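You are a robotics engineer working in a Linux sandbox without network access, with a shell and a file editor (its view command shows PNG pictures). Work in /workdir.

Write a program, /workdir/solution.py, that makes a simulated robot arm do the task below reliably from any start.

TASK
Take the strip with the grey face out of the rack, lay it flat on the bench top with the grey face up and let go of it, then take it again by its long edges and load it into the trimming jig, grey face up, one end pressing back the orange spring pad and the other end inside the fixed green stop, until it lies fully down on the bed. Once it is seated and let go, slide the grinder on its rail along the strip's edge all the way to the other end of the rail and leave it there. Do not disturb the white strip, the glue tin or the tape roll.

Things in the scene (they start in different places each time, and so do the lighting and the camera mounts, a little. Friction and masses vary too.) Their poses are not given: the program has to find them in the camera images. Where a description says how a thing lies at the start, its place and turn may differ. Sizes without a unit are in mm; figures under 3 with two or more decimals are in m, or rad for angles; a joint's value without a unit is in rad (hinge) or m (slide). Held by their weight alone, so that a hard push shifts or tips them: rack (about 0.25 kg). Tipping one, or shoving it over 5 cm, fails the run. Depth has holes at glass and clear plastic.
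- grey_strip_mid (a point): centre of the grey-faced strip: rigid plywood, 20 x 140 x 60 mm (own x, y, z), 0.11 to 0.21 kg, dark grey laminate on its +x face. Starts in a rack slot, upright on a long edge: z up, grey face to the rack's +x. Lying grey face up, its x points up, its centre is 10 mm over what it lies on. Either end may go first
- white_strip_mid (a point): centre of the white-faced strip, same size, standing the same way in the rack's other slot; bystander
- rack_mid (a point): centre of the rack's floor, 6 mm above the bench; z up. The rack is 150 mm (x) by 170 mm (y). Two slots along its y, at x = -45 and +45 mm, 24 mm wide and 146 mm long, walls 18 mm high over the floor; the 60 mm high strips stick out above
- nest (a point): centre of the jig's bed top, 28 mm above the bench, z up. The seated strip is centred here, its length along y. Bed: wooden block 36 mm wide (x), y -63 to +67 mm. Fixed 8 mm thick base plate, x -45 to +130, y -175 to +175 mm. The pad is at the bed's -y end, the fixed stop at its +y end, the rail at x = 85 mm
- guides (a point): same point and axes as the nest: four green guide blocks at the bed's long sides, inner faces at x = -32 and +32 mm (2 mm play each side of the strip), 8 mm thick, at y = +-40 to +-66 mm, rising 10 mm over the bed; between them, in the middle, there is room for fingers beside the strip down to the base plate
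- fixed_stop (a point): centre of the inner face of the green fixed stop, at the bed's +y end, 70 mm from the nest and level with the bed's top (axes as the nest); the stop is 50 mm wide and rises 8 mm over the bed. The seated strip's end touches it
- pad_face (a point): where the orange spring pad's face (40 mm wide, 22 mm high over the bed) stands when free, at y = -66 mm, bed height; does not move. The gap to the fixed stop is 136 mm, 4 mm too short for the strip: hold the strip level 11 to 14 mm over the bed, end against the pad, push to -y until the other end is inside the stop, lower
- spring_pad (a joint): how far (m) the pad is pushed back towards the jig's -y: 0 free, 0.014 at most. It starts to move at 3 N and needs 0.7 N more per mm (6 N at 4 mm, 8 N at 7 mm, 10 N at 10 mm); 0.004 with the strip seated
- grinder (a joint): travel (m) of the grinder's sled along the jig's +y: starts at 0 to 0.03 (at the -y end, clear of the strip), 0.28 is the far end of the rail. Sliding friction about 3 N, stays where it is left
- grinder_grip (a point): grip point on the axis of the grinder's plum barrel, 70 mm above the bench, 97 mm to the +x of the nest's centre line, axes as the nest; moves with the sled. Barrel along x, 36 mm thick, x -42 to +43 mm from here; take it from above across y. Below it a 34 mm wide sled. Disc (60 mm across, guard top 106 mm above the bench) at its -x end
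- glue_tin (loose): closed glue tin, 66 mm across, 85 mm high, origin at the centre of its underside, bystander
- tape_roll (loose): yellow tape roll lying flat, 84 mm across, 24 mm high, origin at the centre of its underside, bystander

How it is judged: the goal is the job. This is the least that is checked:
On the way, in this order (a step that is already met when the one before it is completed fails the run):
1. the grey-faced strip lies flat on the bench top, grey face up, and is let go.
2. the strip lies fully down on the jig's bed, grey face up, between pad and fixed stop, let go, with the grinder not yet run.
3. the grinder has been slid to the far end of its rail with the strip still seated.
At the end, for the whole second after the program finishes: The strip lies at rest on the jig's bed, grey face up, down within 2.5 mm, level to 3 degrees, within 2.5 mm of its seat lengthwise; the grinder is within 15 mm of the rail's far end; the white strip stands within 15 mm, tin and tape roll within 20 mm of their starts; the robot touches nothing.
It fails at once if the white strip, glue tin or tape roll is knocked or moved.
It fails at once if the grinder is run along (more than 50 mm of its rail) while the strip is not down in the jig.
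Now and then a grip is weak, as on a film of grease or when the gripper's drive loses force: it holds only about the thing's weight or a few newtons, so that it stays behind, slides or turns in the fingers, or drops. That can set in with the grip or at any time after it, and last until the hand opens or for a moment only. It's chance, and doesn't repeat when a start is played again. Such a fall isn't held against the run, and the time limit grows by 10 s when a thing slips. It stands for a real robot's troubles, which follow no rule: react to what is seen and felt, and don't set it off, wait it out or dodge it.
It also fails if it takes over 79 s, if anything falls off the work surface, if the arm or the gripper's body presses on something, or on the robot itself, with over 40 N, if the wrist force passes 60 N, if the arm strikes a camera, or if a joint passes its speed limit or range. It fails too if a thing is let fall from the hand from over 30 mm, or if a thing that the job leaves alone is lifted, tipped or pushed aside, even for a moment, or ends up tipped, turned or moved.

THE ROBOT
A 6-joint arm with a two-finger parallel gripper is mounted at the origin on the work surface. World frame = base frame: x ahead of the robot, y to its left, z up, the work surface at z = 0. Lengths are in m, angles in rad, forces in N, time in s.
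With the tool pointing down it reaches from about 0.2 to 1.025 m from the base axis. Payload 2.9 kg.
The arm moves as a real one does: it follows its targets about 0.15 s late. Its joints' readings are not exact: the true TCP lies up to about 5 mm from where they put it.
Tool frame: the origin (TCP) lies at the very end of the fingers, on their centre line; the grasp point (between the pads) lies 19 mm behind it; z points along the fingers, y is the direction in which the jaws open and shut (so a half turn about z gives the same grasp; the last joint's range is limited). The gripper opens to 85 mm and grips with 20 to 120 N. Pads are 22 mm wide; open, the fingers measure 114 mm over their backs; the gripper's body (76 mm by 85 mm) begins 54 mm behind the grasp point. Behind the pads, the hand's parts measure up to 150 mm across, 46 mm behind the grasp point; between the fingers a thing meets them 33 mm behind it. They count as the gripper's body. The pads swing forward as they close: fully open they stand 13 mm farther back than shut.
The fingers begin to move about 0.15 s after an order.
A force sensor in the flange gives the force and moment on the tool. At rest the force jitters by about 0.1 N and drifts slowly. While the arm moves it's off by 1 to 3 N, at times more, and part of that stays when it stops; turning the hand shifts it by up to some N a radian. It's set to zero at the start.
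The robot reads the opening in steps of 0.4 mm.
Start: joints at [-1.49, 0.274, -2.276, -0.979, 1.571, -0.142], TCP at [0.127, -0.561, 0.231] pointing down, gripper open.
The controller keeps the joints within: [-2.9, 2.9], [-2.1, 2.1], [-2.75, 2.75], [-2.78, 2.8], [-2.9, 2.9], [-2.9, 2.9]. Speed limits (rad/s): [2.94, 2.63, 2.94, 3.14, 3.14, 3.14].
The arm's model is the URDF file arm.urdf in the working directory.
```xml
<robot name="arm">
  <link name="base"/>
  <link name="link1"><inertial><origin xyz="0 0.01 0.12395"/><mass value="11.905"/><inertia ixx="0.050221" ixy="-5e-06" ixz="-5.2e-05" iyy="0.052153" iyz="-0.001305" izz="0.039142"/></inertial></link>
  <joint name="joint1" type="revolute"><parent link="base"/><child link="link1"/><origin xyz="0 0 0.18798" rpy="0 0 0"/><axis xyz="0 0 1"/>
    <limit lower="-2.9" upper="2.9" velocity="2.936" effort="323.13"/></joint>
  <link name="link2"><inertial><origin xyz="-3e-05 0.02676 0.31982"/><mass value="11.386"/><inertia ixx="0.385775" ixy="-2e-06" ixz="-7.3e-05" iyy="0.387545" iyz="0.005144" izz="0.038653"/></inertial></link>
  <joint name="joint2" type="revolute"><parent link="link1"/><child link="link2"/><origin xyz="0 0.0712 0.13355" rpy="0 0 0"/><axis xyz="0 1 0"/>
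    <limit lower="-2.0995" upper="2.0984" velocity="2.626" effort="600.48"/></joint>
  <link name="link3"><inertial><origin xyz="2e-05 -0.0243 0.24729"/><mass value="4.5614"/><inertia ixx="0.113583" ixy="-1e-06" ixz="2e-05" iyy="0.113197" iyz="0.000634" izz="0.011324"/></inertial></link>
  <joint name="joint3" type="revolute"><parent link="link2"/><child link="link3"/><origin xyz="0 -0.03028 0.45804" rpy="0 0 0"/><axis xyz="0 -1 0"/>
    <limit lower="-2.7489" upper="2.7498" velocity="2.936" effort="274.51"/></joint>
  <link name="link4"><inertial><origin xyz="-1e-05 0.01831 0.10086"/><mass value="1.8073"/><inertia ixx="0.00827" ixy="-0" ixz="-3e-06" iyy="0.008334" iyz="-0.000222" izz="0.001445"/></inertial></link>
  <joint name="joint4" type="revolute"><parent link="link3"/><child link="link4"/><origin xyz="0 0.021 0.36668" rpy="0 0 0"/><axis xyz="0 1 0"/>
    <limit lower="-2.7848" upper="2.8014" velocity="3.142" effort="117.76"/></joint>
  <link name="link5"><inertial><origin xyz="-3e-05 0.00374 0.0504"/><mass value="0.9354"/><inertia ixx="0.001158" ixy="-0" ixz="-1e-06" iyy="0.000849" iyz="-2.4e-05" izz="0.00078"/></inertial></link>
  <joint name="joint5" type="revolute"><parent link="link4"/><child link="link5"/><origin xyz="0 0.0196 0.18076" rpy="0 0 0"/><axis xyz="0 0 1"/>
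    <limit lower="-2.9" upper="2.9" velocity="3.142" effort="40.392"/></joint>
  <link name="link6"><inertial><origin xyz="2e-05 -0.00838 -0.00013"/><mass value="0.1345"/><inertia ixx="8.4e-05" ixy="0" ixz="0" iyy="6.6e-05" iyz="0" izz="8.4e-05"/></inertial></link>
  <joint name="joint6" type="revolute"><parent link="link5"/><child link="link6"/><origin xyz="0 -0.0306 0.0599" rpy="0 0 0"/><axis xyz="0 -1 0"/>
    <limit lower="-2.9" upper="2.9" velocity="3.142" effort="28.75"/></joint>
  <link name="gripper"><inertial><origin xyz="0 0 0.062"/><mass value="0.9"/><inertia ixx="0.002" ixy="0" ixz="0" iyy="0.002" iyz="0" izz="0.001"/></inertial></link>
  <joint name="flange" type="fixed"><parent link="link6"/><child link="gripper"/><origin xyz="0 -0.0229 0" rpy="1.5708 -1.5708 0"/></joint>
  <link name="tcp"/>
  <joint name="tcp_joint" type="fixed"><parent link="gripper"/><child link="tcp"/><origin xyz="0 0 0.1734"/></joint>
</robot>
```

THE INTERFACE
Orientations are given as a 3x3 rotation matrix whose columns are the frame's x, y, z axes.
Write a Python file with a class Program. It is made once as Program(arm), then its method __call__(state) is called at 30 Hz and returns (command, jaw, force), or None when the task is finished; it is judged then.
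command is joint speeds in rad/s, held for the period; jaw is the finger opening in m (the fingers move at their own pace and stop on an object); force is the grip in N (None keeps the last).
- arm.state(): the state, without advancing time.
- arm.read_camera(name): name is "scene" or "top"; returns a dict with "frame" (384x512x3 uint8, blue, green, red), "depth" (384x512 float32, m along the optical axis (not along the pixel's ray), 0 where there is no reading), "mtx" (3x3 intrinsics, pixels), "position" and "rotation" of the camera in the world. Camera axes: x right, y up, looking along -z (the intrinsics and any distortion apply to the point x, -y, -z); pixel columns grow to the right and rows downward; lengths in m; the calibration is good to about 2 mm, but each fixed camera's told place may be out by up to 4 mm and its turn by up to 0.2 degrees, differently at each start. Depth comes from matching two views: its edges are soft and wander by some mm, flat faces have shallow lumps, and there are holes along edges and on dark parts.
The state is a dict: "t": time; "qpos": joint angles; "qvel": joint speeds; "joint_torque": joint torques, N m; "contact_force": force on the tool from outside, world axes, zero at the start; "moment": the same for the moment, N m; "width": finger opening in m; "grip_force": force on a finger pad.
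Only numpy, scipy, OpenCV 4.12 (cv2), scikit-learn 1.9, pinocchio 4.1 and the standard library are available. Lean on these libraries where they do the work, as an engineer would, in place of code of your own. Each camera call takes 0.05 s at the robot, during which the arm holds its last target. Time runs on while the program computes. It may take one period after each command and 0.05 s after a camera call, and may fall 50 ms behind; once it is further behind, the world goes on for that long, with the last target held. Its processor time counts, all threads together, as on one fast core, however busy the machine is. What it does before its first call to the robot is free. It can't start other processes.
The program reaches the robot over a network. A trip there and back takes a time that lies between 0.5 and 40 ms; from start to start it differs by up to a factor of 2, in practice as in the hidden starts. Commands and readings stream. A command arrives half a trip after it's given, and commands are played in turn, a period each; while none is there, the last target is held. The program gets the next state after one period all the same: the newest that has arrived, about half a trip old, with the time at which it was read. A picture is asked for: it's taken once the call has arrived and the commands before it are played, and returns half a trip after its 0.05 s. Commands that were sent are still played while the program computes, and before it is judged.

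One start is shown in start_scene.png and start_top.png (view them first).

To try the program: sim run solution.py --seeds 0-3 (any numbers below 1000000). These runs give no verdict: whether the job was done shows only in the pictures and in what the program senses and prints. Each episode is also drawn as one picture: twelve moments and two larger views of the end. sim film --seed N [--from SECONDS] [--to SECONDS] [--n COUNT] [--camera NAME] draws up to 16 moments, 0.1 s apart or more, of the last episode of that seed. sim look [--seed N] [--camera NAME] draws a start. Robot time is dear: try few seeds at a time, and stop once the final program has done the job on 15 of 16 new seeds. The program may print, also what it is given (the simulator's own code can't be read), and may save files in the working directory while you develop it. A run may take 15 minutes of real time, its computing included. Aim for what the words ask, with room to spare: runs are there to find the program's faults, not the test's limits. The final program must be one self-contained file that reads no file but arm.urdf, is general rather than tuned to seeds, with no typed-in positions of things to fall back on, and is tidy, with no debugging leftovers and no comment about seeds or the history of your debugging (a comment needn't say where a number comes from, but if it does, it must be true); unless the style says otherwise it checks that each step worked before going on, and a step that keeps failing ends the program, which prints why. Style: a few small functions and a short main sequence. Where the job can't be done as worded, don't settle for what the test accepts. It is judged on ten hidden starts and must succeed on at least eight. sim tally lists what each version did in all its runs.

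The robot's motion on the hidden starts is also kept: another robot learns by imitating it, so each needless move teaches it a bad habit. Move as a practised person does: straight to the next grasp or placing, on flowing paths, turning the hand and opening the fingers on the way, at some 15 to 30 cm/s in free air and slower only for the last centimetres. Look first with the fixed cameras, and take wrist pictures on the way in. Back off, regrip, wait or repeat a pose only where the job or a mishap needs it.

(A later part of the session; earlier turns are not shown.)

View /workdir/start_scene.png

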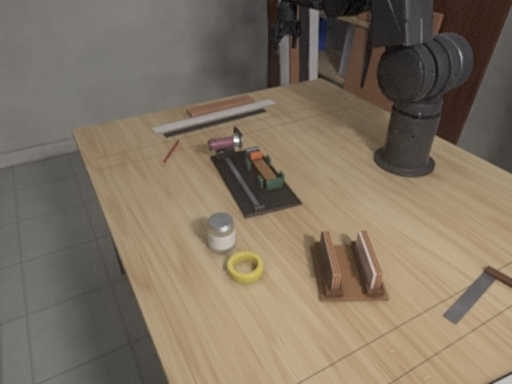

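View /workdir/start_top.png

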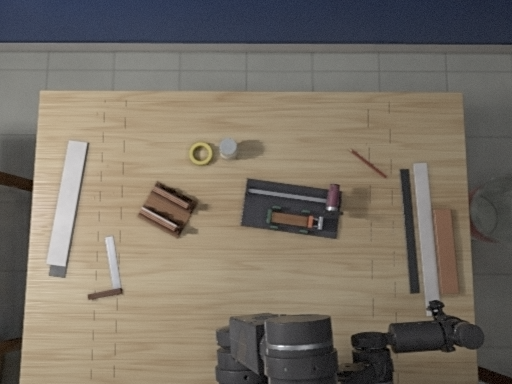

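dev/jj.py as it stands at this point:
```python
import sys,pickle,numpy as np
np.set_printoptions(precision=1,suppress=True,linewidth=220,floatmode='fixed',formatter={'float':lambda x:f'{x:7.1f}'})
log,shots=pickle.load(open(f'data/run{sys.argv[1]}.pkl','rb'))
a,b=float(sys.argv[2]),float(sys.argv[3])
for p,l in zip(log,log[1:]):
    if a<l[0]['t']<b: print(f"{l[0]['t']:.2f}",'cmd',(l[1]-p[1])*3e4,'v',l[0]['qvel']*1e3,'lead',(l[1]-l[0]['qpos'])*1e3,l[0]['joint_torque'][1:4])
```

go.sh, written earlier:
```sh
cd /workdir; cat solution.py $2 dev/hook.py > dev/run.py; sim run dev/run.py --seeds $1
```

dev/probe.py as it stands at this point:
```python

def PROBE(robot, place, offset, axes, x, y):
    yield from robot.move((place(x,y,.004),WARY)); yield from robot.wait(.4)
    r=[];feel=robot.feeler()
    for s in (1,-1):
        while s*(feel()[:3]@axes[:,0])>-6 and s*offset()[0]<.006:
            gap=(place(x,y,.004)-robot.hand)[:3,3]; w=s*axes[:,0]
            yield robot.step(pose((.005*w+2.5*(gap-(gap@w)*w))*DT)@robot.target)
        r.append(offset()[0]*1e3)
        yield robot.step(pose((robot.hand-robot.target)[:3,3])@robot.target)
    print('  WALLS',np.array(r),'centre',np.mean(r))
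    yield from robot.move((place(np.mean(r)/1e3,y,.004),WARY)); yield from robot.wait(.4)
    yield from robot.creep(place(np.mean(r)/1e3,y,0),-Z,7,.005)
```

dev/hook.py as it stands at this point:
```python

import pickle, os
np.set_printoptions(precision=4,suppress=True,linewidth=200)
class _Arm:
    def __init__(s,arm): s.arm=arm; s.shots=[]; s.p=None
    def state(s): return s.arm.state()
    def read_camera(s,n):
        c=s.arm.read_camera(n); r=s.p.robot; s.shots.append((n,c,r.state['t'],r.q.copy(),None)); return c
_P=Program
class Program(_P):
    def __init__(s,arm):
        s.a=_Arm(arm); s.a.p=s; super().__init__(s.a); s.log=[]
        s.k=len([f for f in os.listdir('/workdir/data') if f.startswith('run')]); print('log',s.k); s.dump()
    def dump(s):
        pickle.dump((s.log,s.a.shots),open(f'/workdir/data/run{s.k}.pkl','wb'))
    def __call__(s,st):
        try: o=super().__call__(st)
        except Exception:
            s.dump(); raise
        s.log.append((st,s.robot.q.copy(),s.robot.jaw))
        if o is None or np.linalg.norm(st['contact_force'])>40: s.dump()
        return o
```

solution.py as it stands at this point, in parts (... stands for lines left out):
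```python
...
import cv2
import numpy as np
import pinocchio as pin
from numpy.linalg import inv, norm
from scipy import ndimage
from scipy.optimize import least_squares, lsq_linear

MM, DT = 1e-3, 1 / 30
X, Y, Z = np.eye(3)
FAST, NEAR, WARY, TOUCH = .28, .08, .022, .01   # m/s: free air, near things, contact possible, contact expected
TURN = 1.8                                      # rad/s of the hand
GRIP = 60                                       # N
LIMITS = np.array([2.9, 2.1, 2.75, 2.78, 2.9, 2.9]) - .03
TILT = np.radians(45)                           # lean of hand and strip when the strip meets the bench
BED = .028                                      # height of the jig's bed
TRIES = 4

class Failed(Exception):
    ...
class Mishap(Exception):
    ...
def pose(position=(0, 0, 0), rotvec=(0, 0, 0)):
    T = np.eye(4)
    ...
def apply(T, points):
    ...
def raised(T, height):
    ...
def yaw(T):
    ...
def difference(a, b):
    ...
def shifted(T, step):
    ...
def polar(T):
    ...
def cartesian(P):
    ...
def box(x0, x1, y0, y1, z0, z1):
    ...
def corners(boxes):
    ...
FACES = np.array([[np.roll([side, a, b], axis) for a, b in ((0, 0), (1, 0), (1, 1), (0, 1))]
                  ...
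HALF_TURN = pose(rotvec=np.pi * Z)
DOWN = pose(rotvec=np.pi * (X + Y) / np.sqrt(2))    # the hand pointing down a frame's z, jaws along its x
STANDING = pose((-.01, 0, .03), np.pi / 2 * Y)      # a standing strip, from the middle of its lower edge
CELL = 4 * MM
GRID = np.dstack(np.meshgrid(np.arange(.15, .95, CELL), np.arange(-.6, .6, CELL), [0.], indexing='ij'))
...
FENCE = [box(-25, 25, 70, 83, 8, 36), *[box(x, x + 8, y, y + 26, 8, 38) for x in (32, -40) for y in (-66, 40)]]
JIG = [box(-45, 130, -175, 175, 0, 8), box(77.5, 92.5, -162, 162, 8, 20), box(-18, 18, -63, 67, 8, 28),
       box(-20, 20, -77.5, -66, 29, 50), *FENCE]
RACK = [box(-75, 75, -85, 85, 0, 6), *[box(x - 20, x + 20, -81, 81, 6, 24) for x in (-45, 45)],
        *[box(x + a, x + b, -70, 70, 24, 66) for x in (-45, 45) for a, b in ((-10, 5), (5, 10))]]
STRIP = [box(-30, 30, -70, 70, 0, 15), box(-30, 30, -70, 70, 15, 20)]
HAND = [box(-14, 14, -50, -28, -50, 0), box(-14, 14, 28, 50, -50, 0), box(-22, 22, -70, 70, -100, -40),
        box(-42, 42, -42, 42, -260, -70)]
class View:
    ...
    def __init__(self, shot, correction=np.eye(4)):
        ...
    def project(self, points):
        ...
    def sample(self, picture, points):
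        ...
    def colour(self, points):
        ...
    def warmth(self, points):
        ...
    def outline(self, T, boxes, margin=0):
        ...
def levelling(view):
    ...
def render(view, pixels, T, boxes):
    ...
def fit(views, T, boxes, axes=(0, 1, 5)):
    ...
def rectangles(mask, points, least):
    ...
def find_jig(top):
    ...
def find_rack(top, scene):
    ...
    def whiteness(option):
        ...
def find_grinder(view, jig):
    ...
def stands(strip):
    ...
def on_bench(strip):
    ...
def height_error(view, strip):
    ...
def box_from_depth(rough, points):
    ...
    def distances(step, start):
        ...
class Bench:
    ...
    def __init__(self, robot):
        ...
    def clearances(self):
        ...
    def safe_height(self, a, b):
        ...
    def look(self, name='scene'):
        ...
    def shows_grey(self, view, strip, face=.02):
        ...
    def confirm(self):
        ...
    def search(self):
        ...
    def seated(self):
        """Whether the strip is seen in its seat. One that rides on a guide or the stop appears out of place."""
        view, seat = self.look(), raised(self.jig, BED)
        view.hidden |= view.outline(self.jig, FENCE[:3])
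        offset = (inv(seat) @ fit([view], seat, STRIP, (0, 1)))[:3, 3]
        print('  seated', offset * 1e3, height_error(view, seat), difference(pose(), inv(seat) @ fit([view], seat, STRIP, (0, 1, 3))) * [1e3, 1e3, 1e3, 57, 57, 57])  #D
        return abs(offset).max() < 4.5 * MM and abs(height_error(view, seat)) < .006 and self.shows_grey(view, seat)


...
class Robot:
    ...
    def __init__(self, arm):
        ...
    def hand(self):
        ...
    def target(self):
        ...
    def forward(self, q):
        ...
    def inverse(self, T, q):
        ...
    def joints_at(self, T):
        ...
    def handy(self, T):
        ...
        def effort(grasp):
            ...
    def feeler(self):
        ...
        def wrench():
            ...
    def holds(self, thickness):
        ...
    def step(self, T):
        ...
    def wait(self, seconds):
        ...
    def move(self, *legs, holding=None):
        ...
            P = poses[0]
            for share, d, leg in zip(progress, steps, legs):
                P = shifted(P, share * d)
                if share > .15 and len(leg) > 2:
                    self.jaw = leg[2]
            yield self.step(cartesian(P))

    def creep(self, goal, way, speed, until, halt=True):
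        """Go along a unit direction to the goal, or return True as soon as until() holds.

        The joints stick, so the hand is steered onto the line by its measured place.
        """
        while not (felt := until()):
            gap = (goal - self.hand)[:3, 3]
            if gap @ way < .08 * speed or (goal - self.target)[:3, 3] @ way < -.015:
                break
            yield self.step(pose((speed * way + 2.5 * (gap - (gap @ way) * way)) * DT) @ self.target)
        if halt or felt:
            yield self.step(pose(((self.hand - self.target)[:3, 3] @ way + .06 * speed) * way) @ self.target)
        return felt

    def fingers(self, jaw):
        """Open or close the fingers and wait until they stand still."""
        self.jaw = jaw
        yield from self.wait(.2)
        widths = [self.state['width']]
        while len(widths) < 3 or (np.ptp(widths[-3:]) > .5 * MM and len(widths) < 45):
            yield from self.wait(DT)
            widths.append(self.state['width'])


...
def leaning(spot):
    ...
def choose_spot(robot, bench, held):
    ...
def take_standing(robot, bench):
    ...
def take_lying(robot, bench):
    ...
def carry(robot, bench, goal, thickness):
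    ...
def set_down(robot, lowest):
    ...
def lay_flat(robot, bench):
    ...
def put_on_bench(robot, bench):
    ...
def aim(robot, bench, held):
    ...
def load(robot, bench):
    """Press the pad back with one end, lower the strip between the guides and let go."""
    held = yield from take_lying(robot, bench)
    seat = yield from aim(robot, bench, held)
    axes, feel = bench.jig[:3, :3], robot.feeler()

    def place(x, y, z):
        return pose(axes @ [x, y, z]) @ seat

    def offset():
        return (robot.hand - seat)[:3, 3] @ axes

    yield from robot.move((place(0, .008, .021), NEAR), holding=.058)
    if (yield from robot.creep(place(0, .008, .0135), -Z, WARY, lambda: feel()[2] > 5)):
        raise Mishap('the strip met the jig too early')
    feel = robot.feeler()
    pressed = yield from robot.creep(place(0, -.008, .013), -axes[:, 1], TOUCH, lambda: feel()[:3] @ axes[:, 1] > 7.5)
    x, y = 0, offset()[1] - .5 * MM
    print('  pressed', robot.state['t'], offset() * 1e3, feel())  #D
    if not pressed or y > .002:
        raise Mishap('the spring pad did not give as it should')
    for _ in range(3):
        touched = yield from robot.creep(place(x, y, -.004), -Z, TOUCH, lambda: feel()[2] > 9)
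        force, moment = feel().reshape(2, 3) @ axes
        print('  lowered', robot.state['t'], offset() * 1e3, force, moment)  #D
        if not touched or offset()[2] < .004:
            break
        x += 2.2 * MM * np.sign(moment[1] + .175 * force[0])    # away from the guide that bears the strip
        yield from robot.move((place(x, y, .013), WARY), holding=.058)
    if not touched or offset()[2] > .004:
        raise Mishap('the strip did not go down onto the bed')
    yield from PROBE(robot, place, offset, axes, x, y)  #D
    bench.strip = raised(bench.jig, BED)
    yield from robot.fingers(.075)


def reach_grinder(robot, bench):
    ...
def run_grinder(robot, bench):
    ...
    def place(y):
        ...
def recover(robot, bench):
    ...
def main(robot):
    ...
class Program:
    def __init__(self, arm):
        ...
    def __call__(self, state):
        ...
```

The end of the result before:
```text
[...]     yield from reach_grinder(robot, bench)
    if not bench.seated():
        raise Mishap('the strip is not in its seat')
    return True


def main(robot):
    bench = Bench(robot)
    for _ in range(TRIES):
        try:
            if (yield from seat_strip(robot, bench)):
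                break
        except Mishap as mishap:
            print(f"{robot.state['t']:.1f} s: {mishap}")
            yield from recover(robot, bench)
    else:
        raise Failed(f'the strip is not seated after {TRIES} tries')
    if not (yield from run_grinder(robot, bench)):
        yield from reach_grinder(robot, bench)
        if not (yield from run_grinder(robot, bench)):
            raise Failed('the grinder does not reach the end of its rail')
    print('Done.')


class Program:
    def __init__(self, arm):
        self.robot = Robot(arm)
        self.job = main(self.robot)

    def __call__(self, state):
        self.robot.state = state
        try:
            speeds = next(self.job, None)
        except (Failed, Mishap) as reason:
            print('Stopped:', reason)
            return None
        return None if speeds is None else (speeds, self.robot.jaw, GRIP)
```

```bash
cd /workdir; cat > dev/jj.py <<'E'
import sys,pickle,numpy as np
np.set_printoptions(linewidth=220,formatter={'float':lambda x:f'{x:6.1f}'})
log,shots=pickle.load(open(f'data/run{sys.argv[1]}.pkl','rb'))
a,b=float(sys.argv[2]),float(sys.argv[3])
t=np.array([l[0]['t'] for l in log]);c=np.array([l[1] for l in log]);q0=None
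for l in log[::3]:
    s=l[0]
    if a<s['t']<b:
        if q0 is None:q0=s['qpos']
        d=np.array([np.interp(s['t']-.185,t,c[:,j]) for j in range(6)])
        print(f"{s['t']:.2f}",'q',(s['qpos']-q0)[:4]*1e3,'err',(d-s['qpos'])*1e3,'tau',s['joint_torque'][:4],f"F {np.linalg.norm(s['contact_force']):.1f}")
E
python dev/jj.py 2 16.5 20.6; echo; python dev/jj.py 14 15.6 19.5
```

```text
16.64 q [   0.0    0.0    0.0    0.0] err [  -0.2   -0.6   -0.4   -0.0   -0.2    0.3] tau [  -8.5  -51.2   19.3  -13.2] F 1.6
16.74 q [  -0.0    0.0    0.1   -1.3] err [  -0.2    0.5   -0.4    0.3   -0.2    0.2] tau [  -8.8   -5.4   20.4  -14.3] F 1.7
16.84 q [   0.0    4.9    1.1  -12.3] err [  -0.2    2.7   -0.7    4.9   -0.2    0.1] tau [  -9.2   72.8   21.6  -14.1] F 1.0
16.94 q [  -0.0   27.2    4.0  -32.3] err [  -0.2    6.0   -0.7    2.2   -0.2    0.1] tau [  -9.6   25.9   19.0  -12.9] F 0.6
17.04 q [  -0.0   53.7    6.9  -47.5] err [  -0.2    2.5   -0.6   -2.7   -0.2    0.1] tau [  -9.9  -57.5   15.9  -12.8] F 1.8
17.14 q [  -0.0   65.1    7.7  -53.2] err [  -0.2   -3.1   -0.6   -1.9   -0.2    0.0] tau [ -10.3  -52.7   16.9  -13.3] F 2.1
17.24 q [  -0.0   65.5    7.7  -55.2] err [  -0.2   -3.4   -0.6   -0.0   -0.2    0.0] tau [ -10.6  -53.0   16.8  -12.9] F 1.5
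17.46 q [  -0.0   65.5    7.7  -55.5] err [  -0.2   -3.4   -0.6    0.4   -0.2    0.0] tau [ -11.4  -82.7   16.3  -13.1] F 1.6
17.56 q [  -0.0   65.5    7.7  -55.5] err [  -0.3   -3.5   -0.5    0.5   -0.2   -0.1] tau [ -13.0  -96.1   16.8  -12.9] F 1.3
17.66 q [  -0.0   65.5    7.7  -55.5] err [  -0.6   -3.5   -0.3    0.8   -0.2   -0.3] tau [ -19.9 -111.8   20.4  -11.1] F 1.8
17.76 q [  -1.1   64.9    8.5  -55.5] err [  -0.9   -3.3    0.1    2.3   -0.2   -1.8] tau [ -17.2 -114.0   19.8   -7.6] F 1.8
17.86 q [  -3.0   62.8   10.6  -55.5] err [  -0.5   -1.6   -0.6    4.1   -0.2   -3.3] tau [ -16.1 -105.9   17.4   -2.8] F 1.4
17.96 q [  -4.9   61.1   12.1  -54.9] err [  -0.1   -0.3   -0.8    5.1   -0.2   -4.8] tau [ -15.9 -103.6   17.6    0.6] F 1.8
18.06 q [  -6.6   60.2   13.2  -51.0] err [   0.0    0.2   -0.6    3.0   -0.2   -4.1] tau [ -16.0 -105.3   18.4   -0.4] F 1.5
18.16 q [  -8.2   59.8   14.4  -48.4] err [   0.1    0.2   -0.5    2.0   -0.2   -2.6] tau [ -16.1 -106.8   18.5   -0.3] F 1.4
18.26 q [  -9.7   59.5   15.8  -46.0] err [   0.1    0.2   -0.5    1.4   -0.2   -1.6] tau [ -16.1 -107.2   18.4   -0.3] F 1.0
18.36 q [ -11.2   59.1   17.1  -43.9] err [   0.1    0.2   -0.5    0.9   -0.3   -1.0] tau [ -16.4 -107.0   18.5   -0.4] F 3.5
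18.46 q [ -12.5   58.7   18.2  -41.9] err [  -0.2    0.3   -0.3    0.7   -0.3   -0.5] tau [ -18.3 -106.9   19.7   -0.4] F 3.9
18.56 q [ -14.0   58.3   19.5  -40.1] err [  -0.3    0.3   -0.3    0.5   -0.3   -0.3] tau [ -18.5 -106.8   19.8   -0.5] F 4.6
18.66 q [ -15.5   57.9   20.9  -38.3] err [  -0.2    0.3   -0.3    0.4   -0.3   -0.2] tau [ -18.6 -107.0   20.0   -0.5] F 5.2
18.76 q [ -17.1   57.5   22.2  -36.5] err [  -0.2    0.3   -0.4    0.3   -0.3   -0.1] tau [ -18.9 -107.1   20.1   -0.5] F 6.2
18.86 q [ -18.6   57.2   23.5  -34.8] err [  -0.3    0.3   -0.3    0.3   -0.4   -0.0] tau [ -19.4 -107.1   20.4   -0.5] F 7.0
18.96 q [ -20.1   56.8   24.8  -33.2] err [  -0.3    0.3   -0.3    0.3   -0.4    0.0] tau [ -19.8 -107.1   20.6   -0.6] F 7.8
19.06 q [ -21.5   56.5   26.1  -31.5] err [  -0.4    0.3   -0.2    0.3   -0.4    0.1] tau [ -20.2 -107.1   20.8   -0.6] F 8.1
19.16 q [ -22.9   56.1   27.3  -29.8] err [  -0.5    0.3   -0.2    0.3   -0.4    0.1] tau [ -20.0 -106.9   20.7   -0.7] F 8.9
19.26 q [ -24.0   55.9   28.3  -28.7] err [  -0.7    0.3   -0.1    0.5   -0.4   -0.2] tau [ -19.5 -106.5   20.2   -0.8] F 8.8
19.36 q [ -24.3   55.8   28.6  -28.3] err [  -0.6    0.3   -0.2    0.4   -0.4    0.0] tau [ -20.2 -106.8   20.7   -0.8] F 9.3
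19.46 q [ -24.3   55.8   28.6  -28.2] err [  -0.6    0.3   -0.2    0.3   -0.4    0.1] tau [ -20.4 -106.7   21.0   -0.7] F 9.3
19.56 q [ -24.3   55.8   28.6  -28.2] err [  -0.6    0.4   -0.2    0.2   -0.4    0.1] tau [ -20.4  -96.4   21.5   -1.7] F 9.4
19.66 q [ -24.3   55.8   28.6  -28.2] err [  -0.6    2.1    0.1   -1.2   -0.4    0.2] tau [ -20.4  -69.3   23.1   -5.2] F 9.4
19.76 q [ -24.3   55.8   28.6  -28.2] err [  -0.6    5.6    0.6   -4.3   -0.4    0.2] tau [ -20.4  -38.9   25.1   -9.8] F 9.2
19.86 q [ -24.3   55.8   29.3  -28.1] err [  -0.6    9.2    0.4   -7.4   -0.4    0.1] tau [ -20.4   -8.3   22.5  -14.8] F 9.5
19.96 q [ -24.4   56.5   29.8  -30.1] err [  -0.5   12.0    0.4   -8.4   -0.4    0.1] tau [ -20.4    2.7   23.4  -15.0] F 10.3
20.06 q [ -24.3   59.7   30.4  -33.6] err [  -0.6   12.4    0.4   -7.9   -0.4    0.1] tau [ -20.4   -4.3   22.9  -14.2] F 9.6
20.16 q [ -24.3   63.5   31.2  -36.9] err [  -0.6   12.1    0.1   -7.7   -0.4    0.1] tau [ -20.4   -6.5   21.5  -14.1] F 9.4
20.26 q [ -24.3   67.2   31.9  -39.8] err [  -0.6   12.0    0.0   -7.7   -0.4    0.1] tau [ -20.4   -6.2   21.5  -14.0] F 9.2
20.36 q [ -24.3   70.7   32.5  -42.8] err [  -0.6   12.1    0.1   -7.7   -0.4    0.1] tau [ -20.4   -6.0   21.6  -14.0] F 9.2
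20.46 q [ -24.3   74.1   33.0  -46.5] err [  -0.6   12.2    0.1   -6.9   -0.4    0.1] tau [ -20.4   -3.8   21.7  -11.9] F 19.7
20.56 q [ -24.3   76.1   33.4  -50.0] err [  -0.6   13.7    0.3   -6.3   -0.4    0.1] tau [ -18.3  -80.0   20.9   -5.4] F 26.0

15.65 q [   0.0    0.0    0.0    0.0] err [   3.4    3.0   -0.3    2.0   -0.1   -1.0] tau [  23.2   16.7   26.0  -12.9] F 1.1
15.75 q [   4.7   10.4    1.4   -6.3] err [   4.8    3.0   -0.8   -1.0   -0.1    0.9] tau [  14.7  -23.6   23.4  -13.1] F 0.9
15.85 q [   8.7   17.1    1.6  -10.6] err [   2.3   -1.1   -0.8    0.7   -0.1    0.0] tau [  14.8  -16.9   23.0  -13.5] F 1.9
15.95 q [  11.3   21.2    1.6  -15.5] err [   1.4   -0.2   -1.1    0.5   -0.1    0.2] tau [  14.4   -6.7   22.7  -13.2] F 1.4
16.05 q [  12.7   25.5    1.6  -20.2] err [   0.7    0.5   -0.7    0.5   -0.1    0.2] tau [  14.5   -4.9   23.5  -13.2] F 0.9
16.15 q [  13.0   30.5    1.6  -24.8] err [   0.3    0.5   -0.3    0.5   -0.1    0.1] tau [  14.7   -6.9   24.9  -13.2] F 1.0
16.25 q [  13.0   35.8    1.6  -29.3] err [  -0.1    0.2    0.1    0.4   -0.1   -0.4] tau [  11.9   -8.3   27.7  -13.2] F 1.1
16.35 q [  13.0   40.9    2.4  -33.6] err [  -0.7    0.1   -0.0    0.4   -0.1   -1.0] tau [   8.2   -8.6   25.6  -13.2] F 1.4
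16.45 q [  13.0   46.0    4.1  -37.7] err [  -1.3    0.1   -0.8    0.4   -0.1   -1.6] tau [   3.5   -8.4   23.5  -13.2] F 1.4
16.55 q [  13.0   48.7    4.8  -39.2] err [  -1.9    2.4   -0.4   -2.0   -0.1   -2.2] tau [  -5.0  -48.7   22.0   -9.2] F 1.1
16.65 q [  12.9   48.7    4.8  -39.2] err [  -3.4   -5.1   -1.2    4.7   -0.1   -3.6] tau [ -20.9  -72.0   22.0   -4.2] F 1.8
16.75 q [  10.7   48.7    4.8  -39.2] err [  -3.9   -5.5   -0.7    5.5   -0.1   -4.9] tau [ -19.1  -94.1   23.1    0.8] F 1.1
16.85 q [   6.5   48.7    4.8  -36.4] err [  -2.6   -6.0   -0.2    3.6   -0.1   -2.8] tau [ -16.4 -118.4   25.3   -0.5] F 0.8
16.95 q [   2.4   47.6    4.9  -33.8] err [  -1.2   -5.3    0.3    2.1   -0.1   -1.8] tau [ -15.5 -121.1   28.0   -0.3] F 1.7
17.05 q [  -1.1   44.4    6.7  -31.1] err [  -0.4   -2.9   -0.4    1.4   -0.1   -1.2] tau [ -15.4 -111.7   24.8   -0.2] F 2.5
17.15 q [  -3.8   41.5    8.7  -28.5] err [  -0.2   -1.0   -0.8    1.3   -0.2   -1.0] tau [ -15.5 -105.0   23.5   -0.6] F 4.2
17.25 q [  -5.3   40.6    9.4  -27.3] err [  -0.3   -0.1   -0.4    1.1   -0.2   -0.9] tau [ -17.6 -103.9   24.9   -0.9] F 4.9
17.35 q [  -6.2   40.6    9.4  -27.3] err [  -0.3    1.1   -0.3    0.2   -0.2   -0.4] tau [ -18.6  -88.8   25.7   -2.7] F 5.1
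17.45 q [  -7.1   40.6    9.4  -27.4] err [  -0.4    2.8   -0.3   -1.5   -0.2   -0.1] tau [ -19.1  -68.1   26.1   -6.1] F 5.4
17.55 q [  -8.0   40.6    9.4  -27.4] err [  -0.3    4.5   -0.2   -3.1   -0.2   -0.0] tau [ -19.3  -41.8   26.8  -10.6] F 6.2
17.65 q [  -9.0   40.6    9.4  -27.3] err [  -0.3    6.2   -0.1   -4.8   -0.2   -0.0] tau [ -19.3  -25.9   27.3  -13.4] F 6.3
17.75 q [  -9.8   40.6    9.4  -28.2] err [  -0.3    7.9    0.1   -5.5   -0.2   -0.2] tau [ -19.4  -11.2   28.1  -13.7] F 6.3
17.85 q [ -10.7   40.7    9.4  -29.7] err [  -0.3    9.5    0.3   -5.5   -0.2   -1.1] tau [ -19.5   -1.2   29.0  -13.8] F 7.4
17.95 q [ -11.5   42.4    9.4  -31.6] err [  -0.3    9.6    0.5   -5.1   -0.2   -0.1] tau [ -19.9   -8.0   28.7  -13.3] F 6.5
18.05 q [ -12.4   44.7   10.3  -33.4] err [  -0.4    9.4   -0.3   -5.2   -0.2   -0.9] tau [ -20.0  -10.9   24.9  -13.4] F 7.2
18.15 q [ -13.2   46.6   10.7  -35.1] err [  -0.4    9.3   -0.6   -5.2   -0.3   -0.4] tau [ -20.3  -11.6   25.0  -13.3] F 7.6
18.25 q [ -14.1   47.9   10.7  -36.5] err [  -0.5    9.3   -0.6   -5.2   -0.3   -0.3] tau [ -20.6  -11.6   24.6  -13.2] F 8.1
18.35 q [ -14.9   48.8   10.7  -37.5] err [  -0.6    9.3   -0.8   -5.2   -0.3   -0.3] tau [ -20.9  -11.4   24.1  -13.2] F 8.7
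18.45 q [ -15.8   49.3   10.7  -38.2] err [  -0.6    9.3   -0.9   -5.1   -1.4   -0.4] tau [ -20.9  -10.9   23.8  -13.2] F 8.7
18.55 q [ -16.1   49.7   10.7  -39.0] err [  -1.2    9.2   -0.9   -4.7   -1.3   -1.0] tau [ -12.6   -3.2   21.6  -13.8] F 8.6
18.65 q [ -16.1   51.9   10.7  -42.1] err [   1.3    9.4   -1.6   -4.7   -1.4    1.5] tau [ -13.3   -0.0   22.6  -13.4] F 8.7
18.75 q [ -16.1   56.5   10.7  -46.3] err [   0.9    9.8   -1.0   -4.9   -1.4    1.1] tau [ -15.4   -6.3   24.2  -13.4] F 8.8
18.85 q [ -16.1   61.7   10.8  -50.8] err [   0.5    9.6   -0.6   -4.8   -1.4    0.7] tau [ -17.3   -8.5   26.3  -12.4] F 11.1
18.95 q [ -16.1   66.3   11.3  -56.2] err [   0.1   10.0   -0.4   -3.8   -1.4    0.3] tau [ -19.0  -47.0   23.0   -8.2] F 22.1
19.05 q [ -16.1   65.0   11.4  -54.1] err [  -0.2    4.5   -1.5   -0.1   -1.3   -0.0] tau [ -19.7 -129.9   15.0    2.5] F 11.4
19.15 q [ -16.1   59.1   11.3  -46.5] err [  -0.4   -3.7   -3.6    4.2   -1.4   -0.2] tau [ -22.8 -108.9   12.3   -0.6] F 8.3
19.25 q [ -16.4   54.1   11.3  -41.1] err [  -0.9   -2.5   -4.0    2.2   -1.4   -1.0] tau [ -21.8 -111.5   10.4   -1.2] F 8.9
19.35 q [ -17.3   50.5   11.3  -37.9] err [  -0.8   -3.0   -4.5    2.7   -1.4   -0.6] tau [ -20.3 -106.9    9.4   -1.4] F 9.6
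19.45 q [ -17.7   49.3   11.3  -37.2] err [  -0.7   -3.0   -4.6    3.0   -1.4   -0.5] tau [ -21.2  -90.7    7.4   -3.6] F 9.5
```

```bash
cd /workdir; python - <<'E'
s=open('dev/src.py').read()
def rep(a,b):
    global s
    assert a in s,a
    s=s.replace(a,b)
def between(a,b,new):
    global s
    i=s.index(a);j=s.index(b,i);s=s[:i]+new+s[j:]
rep("TURN = 1.8 ","LAG = .18                                       # s from giving a target to reading the arm there\nTURN = 1.8 ")
between("    def creep(","    def fingers(",'''    def creep(self, way, length, force, beyond=0., feel=None):
        """Feel along a unit direction until a force is met, and return whether it was.

        With `beyond`, a hard stop is expected at `length`: the hand slows for it and may pass it by that much.
        """
        feel, end = feel or self.feeler(), self.target[:3, 3] @ way + length
        while True:
            left = end - self.hand[:3, 3] @ way
            speed = np.clip(3 * (left - 2 * MM), TOUCH, WARY) if beyond else WARY
            met = -feel()[:3] @ way > force or norm(feel()[:3]) > 22
            if met or left < MM - beyond or (self.target - self.hand)[:3, 3] @ way > .012:
                yield self.step(pose(-LAG * speed * way) @ self.target)
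                return met
            yield self.step(pose(speed * DT * way) @ self.target)

''')
rep("robot.creep(grasp, grasp[:3, 2], 5)","robot.creep(grasp[:3, 2], .022, 5)")
rep("robot.creep(lean, -Z, 3, beyond=.012)","robot.creep(-Z, .016, 3, beyond=.012)")
rep("robot.creep(hand, -Z, 3, beyond=.009)","robot.creep(-Z, .025, 3, beyond=.012)")
rep("robot.creep(place(.145), along, 7, beyond=.012)","robot.creep(along, .015, 7, beyond=.012)")
between("def load(","    yield from PROBE",'''def load(robot, bench, seat):
    """Press the pad back with one end, lower the strip between the guides and let go.

    The push slopes down a little, since joints that reverse under load stick and pull the hand off its line.
    """
    axes, eye = bench.jig[:3, :3], apply(inv(bench.jig), bench.start['scene'].pose[:3, 3])

    def place(x, y, z):
        return pose(axes @ [x, y, z]) @ seat

    def offset(T):
        return (T - seat)[:3, 3] @ axes

    yield from robot.move((place(0, .012, .0195), .05), holding=.058)
    feel = robot.feeler()
    pressed = yield from robot.creep(axes @ [0, -np.cos(.4), -np.sin(.4)], .024, 7, feel=feel)
    _, y, z = offset(robot.target)
    print('  pressed', robot.state['t'], offset(robot.hand) * 1e3, offset(robot.target) * 1e3, feel())  #D
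    if not pressed or y > .005:
        raise Mishap('the spring pad did not give as it should')
    x = .8 * (y + .003) * eye[0] / eye[1]       # the pad tells how far the picture misled along the line of sight
    for _ in range(3):
        yield robot.step(place(x, y, z))
        touched = yield from robot.creep(-Z, z, 9, beyond=.005, feel=feel)
        force, moment = feel().reshape(2, 3) @ axes
        print('  lowered', robot.state['t'], x * 1e3, offset(robot.hand) * 1e3, force, moment)  #D
        if not touched:
            raise Mishap('the strip did not meet the bed')
        if offset(robot.hand)[2] < .004:
            break
        x, z = x + 2.3 * MM * np.sign(moment[1] + .18 * force[0]), .017     # away from the guide that bears the strip
        yield from robot.move((place(x, y, z), 2 * WARY), holding=.058)
        yield from robot.wait(LAG)
    else:
        yield from robot.move((place(x, .008, z), 2 * WARY))                # or the pad would flick the strip away
        raise Mishap('the strip does not pass between the guides')
''')
rep("PROBE(robot, place, offset, axes, x, y)","PROBE(robot, place, lambda: offset(robot.hand), axes, x, y)")
rep("abs(offset).max() < 4.5 * MM","abs(offset).max() < 5.5 * MM")
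rep("    bench.strip = raised(bench.jig, BED)\n","    bench.strip = raised(bench.jig, BED)\n    robot.seat = seat, axes  #D\n")
open('dev/src.py','w').write(s)
h=open('dev/hook.py').read()
h=h.replace("        if o is None or","""        if hasattr(s.robot,'seat'):
            seat,axes=s.robot.seat; del s.robot.seat
            P=np.array([(s.robot.forward(l[0]['qpos'])-seat)[:3,3]@axes for l in s.log[-200:]])*1e3
            print('  x at z=13,10,7,4:',np.array([P[np.nonzero(P[:,2]>z)[0][-1],0] for z in (13,10,7,4)]))
        if o is None or""")
open('dev/hook.py','w').write(h)
p=open('dev/probe.py').read().replace("robot.creep(place(np.mean(r)/1e3,y,0),-Z,7,.005)","robot.creep(-Z,.004,7,.005)").replace("(.005*w+2.5*(gap-(gap@w)*w))","(.005*w)").replace("place(x,y,.004),WARY","place(x,y,.008),WARY").replace("y,.004),WARY)); yield from robot.wait(.4)\n    yield","y,.008),WARY)); yield from robot.wait(.4)\n    yield").replace("-Z,.004","-Z,.008")
open('dev/probe.py','w').write(p)
E
bash dev/go.sh 10 dev/noprobe.py; bash dev/go.sh 0-2 dev/noprobe.py
```

```text
seed 10: ran (31.39 s, 0.41 s of it while the program computed)
  peaks (forces smoothed over 0.04 s; joint_speed as a share of its limit): {'wrist_N': 38.06, 'joint_speed': 0.56}
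  printed:
    log 15
      closed 5.4833 0.019007999999999997 [-0.3     0.883  -0.3676  0.0404  0.1086 -0.0335]
      spot [0.374 0.264] -54.78240703180722
      touch 9.15 [0.5195 0.3252 2.0732]
      confirm [ 3.3081 -5.1932  0.      0.     -0.     -0.5105] 0.0012793964892625805
      closed 12.3083 0.058212 [ 1.2514  0.6569  2.0309  2.368  -5.0025  0.12  ]
      aim 15.475 [-2.2033 -8.7837  0.    ] 2.2793339443395593
      pressed 17.2417 [ 0.3965 -4.1949 12.8673] [-0.     -3.4493 12.9682] [-0.0658  7.3869  1.476   1.2365 -0.0563 -0.1327]
      lowered 17.775 -0.12305241935131278 [ 0.2131 -4.5383  7.7374] [-11.8496  11.3687  17.1031] [1.5203 1.6928 0.1529]
      lowered 19.2417 -2.4230524193513125 [ 0.9714 -4.7958  8.3331] [-9.312   9.5781 29.2167] [ 1.5877  0.8196 -0.2601]
      lowered 21.6417 -4.723052419351313 [-3.8061 -3.2136 -0.675 ] [-5.894   9.0272 17.7902] [ 1.5051  1.2741 -0.2323]
      x at z=13,10,7,4: [-0.7027 -1.3738 -2.1062 -2.8547]
      seated [-2.833  -0.9142] 0.00018285629153251548 [-1.8843  1.9605  0.0005 -0.1193 -0.     -0.    ]
      end 28.6333 [102.5059 147.1075  54.7948] [-6.7892 -7.0293  0.7451 -1.2991  1.1517 -0.0604]
      grinder 0.1410000000000003
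    Done.
seed 10 drawn, picture: /workdir/pics/film_28_10.png
1 run
seed 0: stopped at 42.32 s: the force at the wrist passed 60 N (42.32 s, 0.42 s of it while the program computed)
  peaks (forces smoothed over 0.04 s; joint_speed as a share of its limit): {'wrist_N': 60.13, 'joint_speed': 0.54}
  printed:
    log 17
      closed 6.1083 0.019007999999999997 [-0.7439 -0.6561  2.2996 -0.1156 -0.0234  0.0035]
      spot [0.758 0.312] -67.62746890015407
      touch 9.775 [0.6781 0.2028 1.4913]
      confirm [ 5.7446 -7.7409  0.      0.      0.      0.123 ] 0.00035870775580406494
      closed 12.9667 0.058212 [ 1.3612  0.328   1.8194  1.7469 -3.8824 -0.3175]
      aim 16.5667 [ 3.8382 -1.5917  0.    ] -4.91529424992608
    The strip has shifted in the fingers.
      confirm [ 2.8708 -7.3424  0.      0.      0.      0.1215] 0.00042100764811039276
      closed 24.5833 0.058212 [ 1.2759  0.3193  1.7041  0.6007 -4.0121  0.0972]
      aim 28.1833 [ 4.0608 -1.5279  0.    ] -5.792534347512271
    The strip has shifted in the fingers.
      confirm [ 3.2588 -7.31    0.      0.      0.      0.066 ] 0.0006815078854560883
      closed 36.2417 0.058212 [ 1.2618  0.3476  1.7066  0.7562 -3.9565  0.098 ]
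      aim 39.8083 [ 4.2454 -1.4625  0.    ] -3.664125007248678
      pressed 41.4417 [ 0.7284 -3.7694 14.2183] [-0.     -2.4054 13.4095] [-1.2834  7.5707  1.7577  1.3799  0.2249  0.1097]
      lowered 42.175 0.38336520963143805 [ 0.3325 -4.1354  4.754 ] [-3.5706 13.3    41.148 ] [2.7485 1.2904 0.4607]
seed 1: ran (27.93 s, 0.37 s of it while the program computed)
  peaks (forces smoothed over 0.04 s; joint_speed as a share of its limit): {'wrist_N': 21.72, 'joint_speed': 0.58}
  printed:
    log 18
      closed 6.45 0.018612 [-0.908  -0.6226 -0.5678 -0.0263  0.1359  0.0362]
      spot [0.422 0.184] -66.44188563994976
      touch 10.2167 [0.5591 0.2037 2.2359]
      confirm [-0.7557 -3.708   0.      0.      0.      0.7545] 0.0007315776497125621
      closed 13.375 0.058212 [ 1.2805  0.3508  1.8902  1.1694 -5.0045 -0.094 ]
      aim 15.975 [-0.2402 -1.8306  0.    ] -0.2993809456123958
      pressed 17.7333 [ 0.4897 -5.0648 12.4087] [ 0.     -4.4931 12.5268] [ 1.014   7.5419  2.2967  1.2334 -0.134  -0.0215]
      lowered 19.2 -0.4814139672478546 [-0.0445 -5.5656 -0.3956] [-4.5072  7.6408 14.9094] [ 1.3754  1.145  -0.1173]
      x at z=13,10,7,4: [ 0.4896  0.5436 -0.1378 -0.3116]
      seated [ 0.3181 -1.6617] 0.0004927333891391675 [ 1.1907 -1.0947 -0.0165  1.5439 -0.      0.    ]
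      end 25.1667 [102.2197 141.4052  54.6718] [-11.5876 -14.4572   0.9293  -2.7121   2.0706  -0.156 ]
      grinder 0.1410000000000003
    Done.
seed 2: ran (27.52 s, 0.37 s of it while the program computed)
  peaks (forces smoothed over 0.04 s; joint_speed as a share of its limit): {'wrist_N': 21.99, 'joint_speed': 0.77}
  printed:
    log 16
      closed 6.2417 0.019007999999999997 [-0.7408 -0.2906 -1.2631 -0.0939  0.1805  0.066 ]
      spot [0.486 0.104] -107.9213462894871
      touch 10.275 [0.6516 0.0025 1.629 ]
      confirm [ 0.9781 -1.2842  0.      0.      0.      0.3509] 0.0011201291531324382
      closed 13.4333 0.058212 [ 1.0566  0.0975  1.4781  0.3262 -4.1184 -0.0437]
      aim 15.8333 [2.5235 2.399  0.    ] 1.1330175141825576
      pressed 17.325 [ 1.0208 -1.7725 15.0751] [-0.     -0.3177 14.2922] [-1.8294  7.9462  0.8323  1.3699  0.2191  0.0831]
      lowered 18.825 1.6462218060560003 [ 0.411  -1.9603 -0.2467] [-5.5502 10.4196 15.7447] [ 1.7958  1.1932 -0.0461]
      x at z=13,10,7,4: [1.0405 0.3785 0.2588 0.248 ]
      seated [0.3459 1.5053] 0.0003684614300727834 [ 2.2321  3.907   0.0132  0.0272 -0.      0.    ]
      end 24.75 [102.5227 141.7526  54.5276] [  6.0853 -12.5934  -5.8721  -2.146   -1.1563   0.11  ]
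      grinder 0.1425000000000003
    Done.
seed 0 drawn, picture: /workdir/pics/film_31_0.png
seed 1 drawn, picture: /workdir/pics/film_31_1.png
seed 2 drawn, picture: /workdir/pics/film_31_2.png
3 run
```

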